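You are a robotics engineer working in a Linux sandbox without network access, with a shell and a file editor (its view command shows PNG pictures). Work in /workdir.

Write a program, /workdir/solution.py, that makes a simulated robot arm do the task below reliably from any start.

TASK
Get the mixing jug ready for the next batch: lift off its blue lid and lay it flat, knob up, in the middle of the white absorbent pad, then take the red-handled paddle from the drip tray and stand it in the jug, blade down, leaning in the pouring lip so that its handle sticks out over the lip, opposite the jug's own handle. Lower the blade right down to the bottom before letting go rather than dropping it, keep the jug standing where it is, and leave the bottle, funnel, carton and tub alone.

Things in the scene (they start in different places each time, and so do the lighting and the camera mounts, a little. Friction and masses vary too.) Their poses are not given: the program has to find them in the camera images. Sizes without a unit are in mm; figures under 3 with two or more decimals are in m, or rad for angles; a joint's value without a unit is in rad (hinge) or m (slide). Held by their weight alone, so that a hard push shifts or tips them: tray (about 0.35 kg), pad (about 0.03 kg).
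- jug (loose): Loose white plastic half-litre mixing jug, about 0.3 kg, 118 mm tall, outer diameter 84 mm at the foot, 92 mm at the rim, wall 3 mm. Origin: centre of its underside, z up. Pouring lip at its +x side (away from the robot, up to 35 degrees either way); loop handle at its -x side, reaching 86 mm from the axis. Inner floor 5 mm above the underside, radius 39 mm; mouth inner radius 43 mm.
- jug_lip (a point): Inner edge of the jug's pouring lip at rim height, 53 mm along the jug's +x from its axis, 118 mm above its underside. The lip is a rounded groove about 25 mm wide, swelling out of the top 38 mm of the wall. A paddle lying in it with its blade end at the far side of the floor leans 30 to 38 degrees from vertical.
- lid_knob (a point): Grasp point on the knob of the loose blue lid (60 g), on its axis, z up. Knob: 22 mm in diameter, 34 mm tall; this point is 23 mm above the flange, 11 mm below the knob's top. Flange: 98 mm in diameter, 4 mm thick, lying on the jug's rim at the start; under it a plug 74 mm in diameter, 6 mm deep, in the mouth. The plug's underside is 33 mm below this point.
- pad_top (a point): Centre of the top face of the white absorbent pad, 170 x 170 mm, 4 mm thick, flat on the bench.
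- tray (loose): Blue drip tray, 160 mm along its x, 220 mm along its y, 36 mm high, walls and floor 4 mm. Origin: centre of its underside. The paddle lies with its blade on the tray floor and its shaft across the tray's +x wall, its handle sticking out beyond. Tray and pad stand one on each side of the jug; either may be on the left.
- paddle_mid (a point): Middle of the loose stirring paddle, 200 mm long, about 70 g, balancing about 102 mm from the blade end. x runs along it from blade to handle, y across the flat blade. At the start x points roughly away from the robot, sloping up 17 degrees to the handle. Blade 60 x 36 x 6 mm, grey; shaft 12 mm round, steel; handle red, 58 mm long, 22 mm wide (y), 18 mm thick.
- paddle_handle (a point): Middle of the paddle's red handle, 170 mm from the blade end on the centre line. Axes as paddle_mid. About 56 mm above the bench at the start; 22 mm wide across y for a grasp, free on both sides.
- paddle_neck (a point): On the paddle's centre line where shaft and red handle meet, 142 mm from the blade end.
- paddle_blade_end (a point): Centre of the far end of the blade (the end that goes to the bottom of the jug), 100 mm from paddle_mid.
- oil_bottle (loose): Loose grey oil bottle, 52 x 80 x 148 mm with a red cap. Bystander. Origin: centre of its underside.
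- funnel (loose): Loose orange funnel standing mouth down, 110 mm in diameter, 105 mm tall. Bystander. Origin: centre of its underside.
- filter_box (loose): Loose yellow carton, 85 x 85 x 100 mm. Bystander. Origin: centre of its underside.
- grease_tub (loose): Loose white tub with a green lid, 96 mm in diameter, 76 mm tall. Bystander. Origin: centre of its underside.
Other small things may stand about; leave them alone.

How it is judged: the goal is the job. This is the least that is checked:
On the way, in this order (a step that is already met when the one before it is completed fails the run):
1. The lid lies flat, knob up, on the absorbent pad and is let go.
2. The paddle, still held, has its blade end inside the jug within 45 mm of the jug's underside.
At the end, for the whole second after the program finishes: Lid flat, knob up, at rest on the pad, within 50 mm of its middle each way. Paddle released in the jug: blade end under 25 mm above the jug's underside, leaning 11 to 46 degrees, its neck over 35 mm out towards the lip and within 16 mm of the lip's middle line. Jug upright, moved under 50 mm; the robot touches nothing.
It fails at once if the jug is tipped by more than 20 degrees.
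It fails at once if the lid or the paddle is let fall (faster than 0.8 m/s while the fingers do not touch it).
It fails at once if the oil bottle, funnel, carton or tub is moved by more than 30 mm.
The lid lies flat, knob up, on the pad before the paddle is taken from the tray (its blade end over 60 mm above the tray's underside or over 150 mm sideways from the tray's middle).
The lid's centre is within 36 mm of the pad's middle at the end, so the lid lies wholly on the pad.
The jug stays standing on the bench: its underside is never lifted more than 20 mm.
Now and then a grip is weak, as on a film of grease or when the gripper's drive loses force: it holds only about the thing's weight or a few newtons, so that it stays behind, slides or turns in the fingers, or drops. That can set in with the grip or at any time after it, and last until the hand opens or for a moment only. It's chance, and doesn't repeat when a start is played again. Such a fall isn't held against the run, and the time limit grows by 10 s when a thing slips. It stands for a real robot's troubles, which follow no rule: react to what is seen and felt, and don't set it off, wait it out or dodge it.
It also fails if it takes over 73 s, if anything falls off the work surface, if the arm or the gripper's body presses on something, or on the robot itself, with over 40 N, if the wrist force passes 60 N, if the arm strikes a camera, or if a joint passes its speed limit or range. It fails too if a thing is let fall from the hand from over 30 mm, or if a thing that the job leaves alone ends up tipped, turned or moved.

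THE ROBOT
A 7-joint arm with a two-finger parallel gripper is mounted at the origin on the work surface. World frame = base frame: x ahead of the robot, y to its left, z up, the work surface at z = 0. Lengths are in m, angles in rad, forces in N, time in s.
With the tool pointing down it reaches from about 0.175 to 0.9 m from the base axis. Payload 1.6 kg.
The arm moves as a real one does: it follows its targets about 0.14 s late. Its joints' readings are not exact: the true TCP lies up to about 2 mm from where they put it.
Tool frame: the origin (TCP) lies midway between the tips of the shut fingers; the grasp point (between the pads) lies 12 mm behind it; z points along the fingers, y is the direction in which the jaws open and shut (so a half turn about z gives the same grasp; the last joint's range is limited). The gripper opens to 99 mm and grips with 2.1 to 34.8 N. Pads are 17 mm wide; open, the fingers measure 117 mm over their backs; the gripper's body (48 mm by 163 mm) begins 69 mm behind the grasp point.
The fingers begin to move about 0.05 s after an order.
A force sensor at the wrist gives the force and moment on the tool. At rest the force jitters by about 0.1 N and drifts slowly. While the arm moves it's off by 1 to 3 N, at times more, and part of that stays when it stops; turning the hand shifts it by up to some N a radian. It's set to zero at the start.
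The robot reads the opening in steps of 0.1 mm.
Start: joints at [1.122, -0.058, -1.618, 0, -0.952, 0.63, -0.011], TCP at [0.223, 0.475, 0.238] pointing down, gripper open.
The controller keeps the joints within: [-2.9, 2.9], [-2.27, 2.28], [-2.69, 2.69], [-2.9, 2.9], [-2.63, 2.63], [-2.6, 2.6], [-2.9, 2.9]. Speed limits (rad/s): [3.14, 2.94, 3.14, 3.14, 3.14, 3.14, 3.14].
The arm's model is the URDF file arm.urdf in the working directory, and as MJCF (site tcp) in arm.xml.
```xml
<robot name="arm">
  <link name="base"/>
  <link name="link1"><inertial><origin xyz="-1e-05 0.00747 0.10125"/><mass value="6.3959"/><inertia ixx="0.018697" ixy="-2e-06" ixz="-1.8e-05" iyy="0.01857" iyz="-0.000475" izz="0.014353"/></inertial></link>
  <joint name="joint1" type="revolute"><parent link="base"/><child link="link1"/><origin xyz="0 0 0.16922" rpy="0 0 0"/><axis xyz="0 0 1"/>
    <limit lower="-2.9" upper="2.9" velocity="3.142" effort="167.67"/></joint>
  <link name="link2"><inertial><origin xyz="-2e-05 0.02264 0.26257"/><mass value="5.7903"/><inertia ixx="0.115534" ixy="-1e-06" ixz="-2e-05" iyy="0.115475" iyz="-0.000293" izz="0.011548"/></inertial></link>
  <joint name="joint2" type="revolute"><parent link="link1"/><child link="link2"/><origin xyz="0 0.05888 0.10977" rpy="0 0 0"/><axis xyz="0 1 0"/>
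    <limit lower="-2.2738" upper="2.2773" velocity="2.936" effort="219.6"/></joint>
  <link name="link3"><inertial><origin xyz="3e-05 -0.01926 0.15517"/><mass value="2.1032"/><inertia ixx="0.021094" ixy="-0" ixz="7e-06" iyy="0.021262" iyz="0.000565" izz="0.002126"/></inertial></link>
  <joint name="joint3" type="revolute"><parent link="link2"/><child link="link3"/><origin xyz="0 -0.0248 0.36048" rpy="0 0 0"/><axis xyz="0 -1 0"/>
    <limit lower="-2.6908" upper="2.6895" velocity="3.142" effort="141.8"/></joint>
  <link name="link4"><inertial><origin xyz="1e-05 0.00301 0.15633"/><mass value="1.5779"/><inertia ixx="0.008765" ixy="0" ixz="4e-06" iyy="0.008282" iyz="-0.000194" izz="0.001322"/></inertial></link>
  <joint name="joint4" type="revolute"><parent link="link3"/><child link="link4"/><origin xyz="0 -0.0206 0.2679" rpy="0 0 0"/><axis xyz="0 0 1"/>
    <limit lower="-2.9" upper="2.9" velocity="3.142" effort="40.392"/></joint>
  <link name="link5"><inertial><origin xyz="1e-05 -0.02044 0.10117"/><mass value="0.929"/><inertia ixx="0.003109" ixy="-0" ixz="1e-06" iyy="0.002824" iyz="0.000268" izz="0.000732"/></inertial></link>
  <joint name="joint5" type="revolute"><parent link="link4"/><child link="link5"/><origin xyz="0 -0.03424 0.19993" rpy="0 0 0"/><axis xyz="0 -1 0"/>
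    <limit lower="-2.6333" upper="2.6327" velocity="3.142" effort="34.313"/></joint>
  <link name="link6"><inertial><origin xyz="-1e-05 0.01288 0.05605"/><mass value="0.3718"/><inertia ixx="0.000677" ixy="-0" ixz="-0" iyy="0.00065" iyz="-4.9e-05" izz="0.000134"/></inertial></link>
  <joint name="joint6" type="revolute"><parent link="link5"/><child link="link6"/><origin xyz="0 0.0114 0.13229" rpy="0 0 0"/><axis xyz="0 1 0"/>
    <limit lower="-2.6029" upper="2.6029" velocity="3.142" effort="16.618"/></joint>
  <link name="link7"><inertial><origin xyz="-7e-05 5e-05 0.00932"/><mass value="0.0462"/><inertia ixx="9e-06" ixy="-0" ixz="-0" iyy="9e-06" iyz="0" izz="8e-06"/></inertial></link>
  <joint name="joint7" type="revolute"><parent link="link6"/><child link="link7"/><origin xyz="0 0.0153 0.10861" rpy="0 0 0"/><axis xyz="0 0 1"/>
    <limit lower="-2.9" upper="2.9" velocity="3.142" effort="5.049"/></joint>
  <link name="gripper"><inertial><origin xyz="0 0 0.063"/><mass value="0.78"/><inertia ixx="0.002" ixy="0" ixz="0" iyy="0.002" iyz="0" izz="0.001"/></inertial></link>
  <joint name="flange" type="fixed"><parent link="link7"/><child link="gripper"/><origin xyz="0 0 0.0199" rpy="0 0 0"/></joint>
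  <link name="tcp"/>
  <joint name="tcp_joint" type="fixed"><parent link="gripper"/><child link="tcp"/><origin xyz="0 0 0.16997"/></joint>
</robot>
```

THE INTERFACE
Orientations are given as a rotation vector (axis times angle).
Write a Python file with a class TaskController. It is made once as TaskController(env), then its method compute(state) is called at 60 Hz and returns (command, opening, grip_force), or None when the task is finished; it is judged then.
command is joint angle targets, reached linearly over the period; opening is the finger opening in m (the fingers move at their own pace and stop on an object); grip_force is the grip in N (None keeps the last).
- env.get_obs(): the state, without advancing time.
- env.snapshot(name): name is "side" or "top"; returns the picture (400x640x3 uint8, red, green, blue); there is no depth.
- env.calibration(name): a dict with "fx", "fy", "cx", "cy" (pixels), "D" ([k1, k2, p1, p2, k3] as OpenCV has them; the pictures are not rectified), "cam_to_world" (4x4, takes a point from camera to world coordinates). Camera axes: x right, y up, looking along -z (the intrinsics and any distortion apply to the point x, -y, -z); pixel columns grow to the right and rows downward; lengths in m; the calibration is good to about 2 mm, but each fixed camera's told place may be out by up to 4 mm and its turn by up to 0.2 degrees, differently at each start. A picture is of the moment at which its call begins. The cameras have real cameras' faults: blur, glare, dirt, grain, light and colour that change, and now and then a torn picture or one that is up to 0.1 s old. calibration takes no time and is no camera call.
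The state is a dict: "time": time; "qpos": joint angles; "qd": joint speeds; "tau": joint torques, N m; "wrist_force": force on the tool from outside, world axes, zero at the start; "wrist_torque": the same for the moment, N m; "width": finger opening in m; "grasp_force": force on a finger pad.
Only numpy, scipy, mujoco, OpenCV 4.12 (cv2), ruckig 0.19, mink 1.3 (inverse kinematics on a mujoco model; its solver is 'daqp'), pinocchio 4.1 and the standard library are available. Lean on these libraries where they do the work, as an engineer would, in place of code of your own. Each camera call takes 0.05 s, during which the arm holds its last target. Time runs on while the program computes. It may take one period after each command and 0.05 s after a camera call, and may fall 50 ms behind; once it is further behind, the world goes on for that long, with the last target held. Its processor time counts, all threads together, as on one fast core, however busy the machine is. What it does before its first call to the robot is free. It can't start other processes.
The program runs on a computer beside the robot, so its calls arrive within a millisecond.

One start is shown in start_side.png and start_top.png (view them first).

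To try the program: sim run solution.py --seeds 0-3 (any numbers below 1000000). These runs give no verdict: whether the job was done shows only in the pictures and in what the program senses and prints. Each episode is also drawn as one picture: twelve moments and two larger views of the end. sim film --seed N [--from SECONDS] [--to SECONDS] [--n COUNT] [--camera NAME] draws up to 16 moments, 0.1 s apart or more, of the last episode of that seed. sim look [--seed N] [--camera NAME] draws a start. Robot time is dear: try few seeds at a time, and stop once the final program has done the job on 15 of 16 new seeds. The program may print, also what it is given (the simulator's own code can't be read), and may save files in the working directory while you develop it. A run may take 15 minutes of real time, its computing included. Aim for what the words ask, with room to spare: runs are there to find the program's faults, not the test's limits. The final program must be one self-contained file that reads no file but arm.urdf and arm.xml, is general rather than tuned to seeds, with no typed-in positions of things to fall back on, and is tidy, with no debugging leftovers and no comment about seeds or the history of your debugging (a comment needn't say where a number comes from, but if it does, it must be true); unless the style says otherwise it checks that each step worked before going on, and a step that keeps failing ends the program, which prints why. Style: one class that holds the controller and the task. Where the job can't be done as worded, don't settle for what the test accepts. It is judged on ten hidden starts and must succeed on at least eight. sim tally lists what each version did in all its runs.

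View /workdir/start_side.png

View /workdir/start_top.png

```bash
cd /workdir; ls -la; cat arm.xml; sim --help; sim run --help; sim film --help; sim look --help; nproc
```

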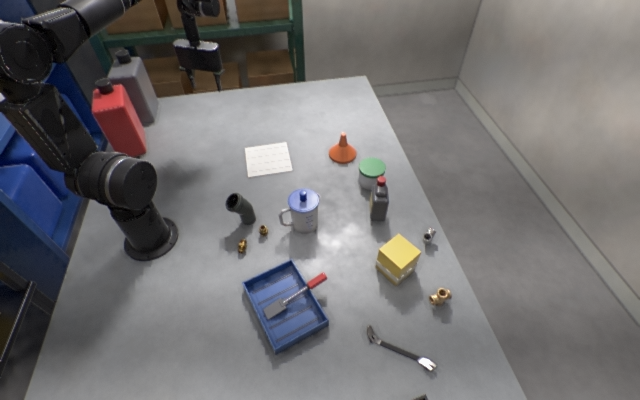

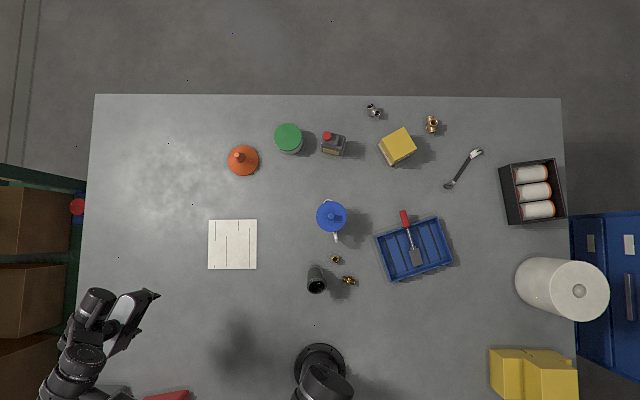

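```text
total 684
drwxr-xr-x  3 agent agent   4096 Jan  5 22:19 .
drwxr-xr-x 23 root  root    4096 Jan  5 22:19 ..
-rw-r--r--  1 agent agent   3472 Jan  1  1970 arm.urdf
-rw-r--r--  1 agent agent   2408 Jan  1  1970 arm.xml
drwxr-xr-x  2 agent agent   4096 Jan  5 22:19 pics
-rw-r--r--  1 agent agent 296540 Jan  1  1970 start_side.png
-rw-r--r--  1 agent agent 376840 Jan  1  1970 start_top.png
<mujoco model="arm">
  <compiler angle="radian" eulerseq="XYZ"/>
  <worldbody>
    <body name="link1" pos="0 0 0.16922" euler="0 0 0">
      <joint name="joint1" axis="0 0 1" range="-2.9 2.9" armature="4.28"/>
      <inertial pos="-1e-05 0.00747 0.10125" mass="6.3959" fullinertia="0.018697 0.01857 0.014353 -2e-06 -1.8e-05 -0.000475"/>
      <body name="link2" pos="0 0.05888 0.10977" euler="0 0 0">
        <joint name="joint2" axis="0 1 0" range="-2.2738 2.2773" armature="11"/>
        <inertial pos="-2e-05 0.02264 0.26257" mass="5.7903" fullinertia="0.115534 0.115475 0.011548 -1e-06 -2e-05 -0.000293"/>
        <body name="link3" pos="0 -0.0248 0.36048" euler="0 0 0">
          <joint name="joint3" axis="0 -1 0" range="-2.6908 2.6895" armature="3.93"/>
          <inertial pos="3e-05 -0.01926 0.15517" mass="2.1032" fullinertia="0.021094 0.021262 0.002126 -0 7e-06 0.000565"/>
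          <body name="link4" pos="0 -0.0206 0.2679" euler="0 0 0">
            <joint name="joint4" axis="0 0 1" range="-2.9 2.9" armature="0.351"/>
            <inertial pos="1e-05 0.00301 0.15633" mass="1.5779" fullinertia="0.008765 0.008282 0.001322 0 4e-06 -0.000194"/>
            <body name="link5" pos="0 -0.03424 0.19993" euler="0 0 0">
              <joint name="joint5" axis="0 -1 0" range="-2.6333 2.6327" armature="0.252"/>
              <inertial pos="1e-05 -0.02044 0.10117" mass="0.929" fullinertia="0.003109 0.002824 0.000732 -0 1e-06 0.000268"/>
              <body name="link6" pos="0 0.0114 0.13229" euler="0 0 0">
                <joint name="joint6" axis="0 1 0" range="-2.6029 2.6029" armature="0.119"/>
                <inertial pos="-1e-05 0.01288 0.05605" mass="0.3718" fullinertia="0.000677 0.00065 0.000134 -0 -0 -4.9e-05"/>
                <body name="link7" pos="0 0.0153 0.10861" euler="0 0 0">
                  <joint name="joint7" axis="0 0 1" range="-2.9 2.9" armature="0.00923"/>
                  <inertial pos="-7e-05 5e-05 0.00932" mass="0.0462" fullinertia="9e-06 9e-06 8e-06 -0 -0 0"/>
                  <body name="gripper" pos="0 0 0.0199" euler="0 0 0">
                    <inertial pos="0 0 0.063" mass="0.78" diaginertia="0.002 0.002 0.001"/>
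                    <site name="tcp" pos="0 0 0.16997"/>
                  </body>
                </body>
              </body>
            </body>
          </body>
        </body>
      </body>
    </body>
  </worldbody>
</mujoco>usage: sim [-h] {run,look,film,tally} ...

positional arguments:
  {run,look,film,tally}

options:
  -h, --help            show this help message and exit
usage: sim run [-h] [--seeds SEEDS] [--film] program

positional arguments:
  program

options:
  -h, --help     show this help message and exit
  --seeds SEEDS
  --film
usage: sim film [-h] [--seed SEED] [--from START] [--to STOP] [--n N]
                [--camera CAMERA]

options:
  -h, --help       show this help message and exit
  --seed SEED
  --from START
  --to STOP
  --n N
  --camera CAMERA
usage: sim look [-h] [--seed SEED] [--camera CAMERA]

options:
  -h, --help       show this help message and exit
  --seed SEED
  --camera CAMERA
4
```

```bash
cd /workdir; time sim look --seed 1; sim look --seed 2 --camera top; ls -la pics; mkdir -p data
cat > grab.py <<'E'
import numpy as np, pickle, os
class TaskController:
    def __init__(s, env):
        s.env=env
    def compute(s, st):
        d={n:dict(cal=s.env.calibration(n), imgs=[]) for n in ('top','side')}
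        for i in range(5):
            for n in d: d[n]['imgs'].append(s.env.snapshot(n))
        k=0
        import hashlib
        h=hashlib.md5(np.asarray(d['top']['cal']['cam_to_world']).tobytes()).hexdigest()[:6]
        pickle.dump(d,open(f'data/{h}.pkl','wb'))
        print(h, {n:d[n]['cal'] for n in d}, st)
        return None
E
time sim run grab.py --seeds 0-1; ls data pics
```

```text
picture: /workdir/pics/look_1.png
picture: /workdir/pics/look_2.png
total 828
drwxr-xr-x 2 agent agent   4096 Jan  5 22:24 .
drwxr-xr-x 3 agent agent   4096 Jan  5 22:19 ..
-rw-r--r-- 1 agent agent 296809 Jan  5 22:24 look_1.png
-rw-r--r-- 1 agent agent 537180 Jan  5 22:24 look_2.png
seed 0: ran (1.8 s)
  peaks (forces smoothed over 0.04 s; joint_speed as a share of its limit): {'wrist_N': 0.02, 'joint_speed': 0.0}
  printed:
    b5810e {'top': {'fx': 366.73, 'fy': 366.79, 'cx': 320.78, 'cy': 191.74, 'D': array([-3.283e-02,  3.659e-02, -2.300e-04,  3.000e-05, -1.260e-02]), 'cam_to_world': array([[-0.00591117,  0.99216826, -0.12476857,  0.43751006],
           [-0.99998036, -0.00560483,  0.00280617, -0.01657151],
           [ 0.00208488,  0.12478271,  0.9921819 ,  1.23987303],
           [ 0.        ,  0.        ,  0.        ,  1.        ]])}, 'side': {'fx': 361.84166666666664, 'fy': 361.3666666666667, 'cx': 319.43333333333334, 'cy': 198.23333333333332, 'D': array([-0.05131,  0.06301, -0.00028,  0.00131, -0.0217 ]), 'cam_to_world': array([[ 0.97917001,  0.14629128, -0.14080113,  0.422479  ],
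           [-0.20293781,  0.72735128, -0.6555733 , -0.76412261],
           [ 0.00650723,  0.67049159,  0.74188859,  0.95161145],
           [ 0.        ,  0.        ,  0.        ,  1.        ]])}} {'time': 0.0, 'qpos': array([ 1.12168828e+00, -5.72311361e-02, -1.61846639e+00,  6.50894066e-05,
           -9.51947195e-01,  6.29776147e-01, -1.12777310e-02]), 'qd': array([-3.48003912e-03, -1.48423300e-03, -2.63875429e-03,  5.83263118e-05,
            9.05528335e-04,  5.07959523e-03,  7.83528901e-04]), 'tau': array([-1.50719231e-02, -1.91653948e+01,  2.10865134e+01, -5.43133366e-01,
            1.47965231e+00,  6.02539047e-03,  1.45188987e-02]), 'wrist_force': array([0., 0., 0.]), 'wrist_torque': array([-0.00315005, -0.00203757, -0.00473817]), 'grasp_force': 0.0, 'width': 0.09911}
seed 1: ran (1.8 s)
  peaks (forces smoothed over 0.04 s; joint_speed as a share of its limit): {'wrist_N': 0.02, 'joint_speed': 0.0}
  printed:
    8de049 {'top': {'fx': 366.73, 'fy': 366.79, 'cx': 320.78, 'cy': 191.74, 'D': array([-3.283e-02,  3.659e-02, -2.300e-04,  3.000e-05, -1.260e-02]), 'cam_to_world': array([[-2.00905098e-02,  9.90820506e-01, -1.33682816e-01,
             4.22477592e-01],
           [-9.99795900e-01, -2.01947154e-02,  5.76522697e-04,
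            -6.75392941e-03],
           [-2.12845592e-03,  1.33667114e-01,  9.91024002e-01,
             1.26252042e+00],
           [ 0.00000000e+00,  0.00000000e+00,  0.00000000e+00,
             1.00000000e+00]])}, 'side': {'fx': 361.84166666666664, 'fy': 361.3666666666667, 'cx': 319.43333333333334, 'cy': 198.23333333333332, 'D': array([-0.05131,  0.06301, -0.00028,  0.00131, -0.0217 ]), 'cam_to_world': array([[ 0.9736007 ,  0.18224718, -0.13743231,  0.4219899 ],
           [-0.22752131,  0.7265085 , -0.6483976 , -0.7495858 ],
           [-0.01832289,  0.66254914,  0.74879431,  0.96578945],
           [ 0.        ,  0.        ,  0.        ,  1.        ]])}} {'time': 0.0, 'qpos': array([ 1.12170249e+00, -5.72181129e-02, -1.61848620e+00,  5.09443870e-05,
           -9.51943181e-01,  6.29813735e-01, -1.13058191e-02]), 'qd': array([-2.93264550e-03, -9.40492159e-05,  4.50305856e-03,  3.29668009e-03,
            1.37541470e-03,  2.23819502e-03,  1.85597277e-03]), 'tau': array([-1.29548716e-02, -1.91496420e+01,  2.10940863e+01, -5.24381332e-01,
            1.49368477e+00,  1.20755977e-02,  1.42722510e-02]), 'wrist_force': array([0., 0., 0.]), 'wrist_torque': array([ 0.00467568, -0.01069773,  0.00316503]), 'grasp_force': 0.0, 'width': 0.09911}
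2 run
data:
8de049.pkl
b5810e.pkl

pics:
look_1.png
look_2.png

real	0m2.084s
user	0m0.022s
sys	0m0.004s

real	0m4.797s
user	0m0.017s
sys	0m0.004s
```

```bash
cd /workdir; sed -i 's/print(h, .*/print("ID",h)/' grab.py; mv data/b5810e.pkl data/s0.pkl; mv data/8de049.pkl data/s1.pkl
sim run grab.py --seeds 2-23 > grab.log; python3 - <<'E'
import re,os
t=open('grab.log').read()
for s,h in re.findall(r'seed (\d+):.*?ID (\w+)',t,re.S): os.rename(f'data/{h}.pkl',f'data/s{s}.pkl')
import pickle,cv2,numpy as np
for n in('top','side'):
  for b in (0,12):
    ims=[pickle.load(open(f'data/s{s}.pkl','rb'))[n]['imgs'][0] for s in range(b,b+12)]
    m=np.vstack([np.hstack(ims[i:i+3]) for i in range(0,12,3)])
    cv2.imwrite(f'pics/m_{n}{b}.png',m[...,::-1])
E
ls data pics
```

View /workdir/pics/m_top0.png

View /workdir/pics/m_side0.png

View /workdir/pics/m_top12.png

View /workdir/pics/m_side12.png

```text
data:
s0.pkl
s1.pkl
s10.pkl
s11.pkl
s12.pkl
s13.pkl
s14.pkl
s15.pkl
s16.pkl
s17.pkl
s18.pkl
s19.pkl
s2.pkl
s20.pkl
s21.pkl
s22.pkl
s23.pkl
s3.pkl
s4.pkl
s5.pkl
s6.pkl
s7.pkl
s8.pkl
s9.pkl

pics:
look_1.png
look_2.png
m_side0.png
m_side12.png
m_top0.png
m_top12.png
```

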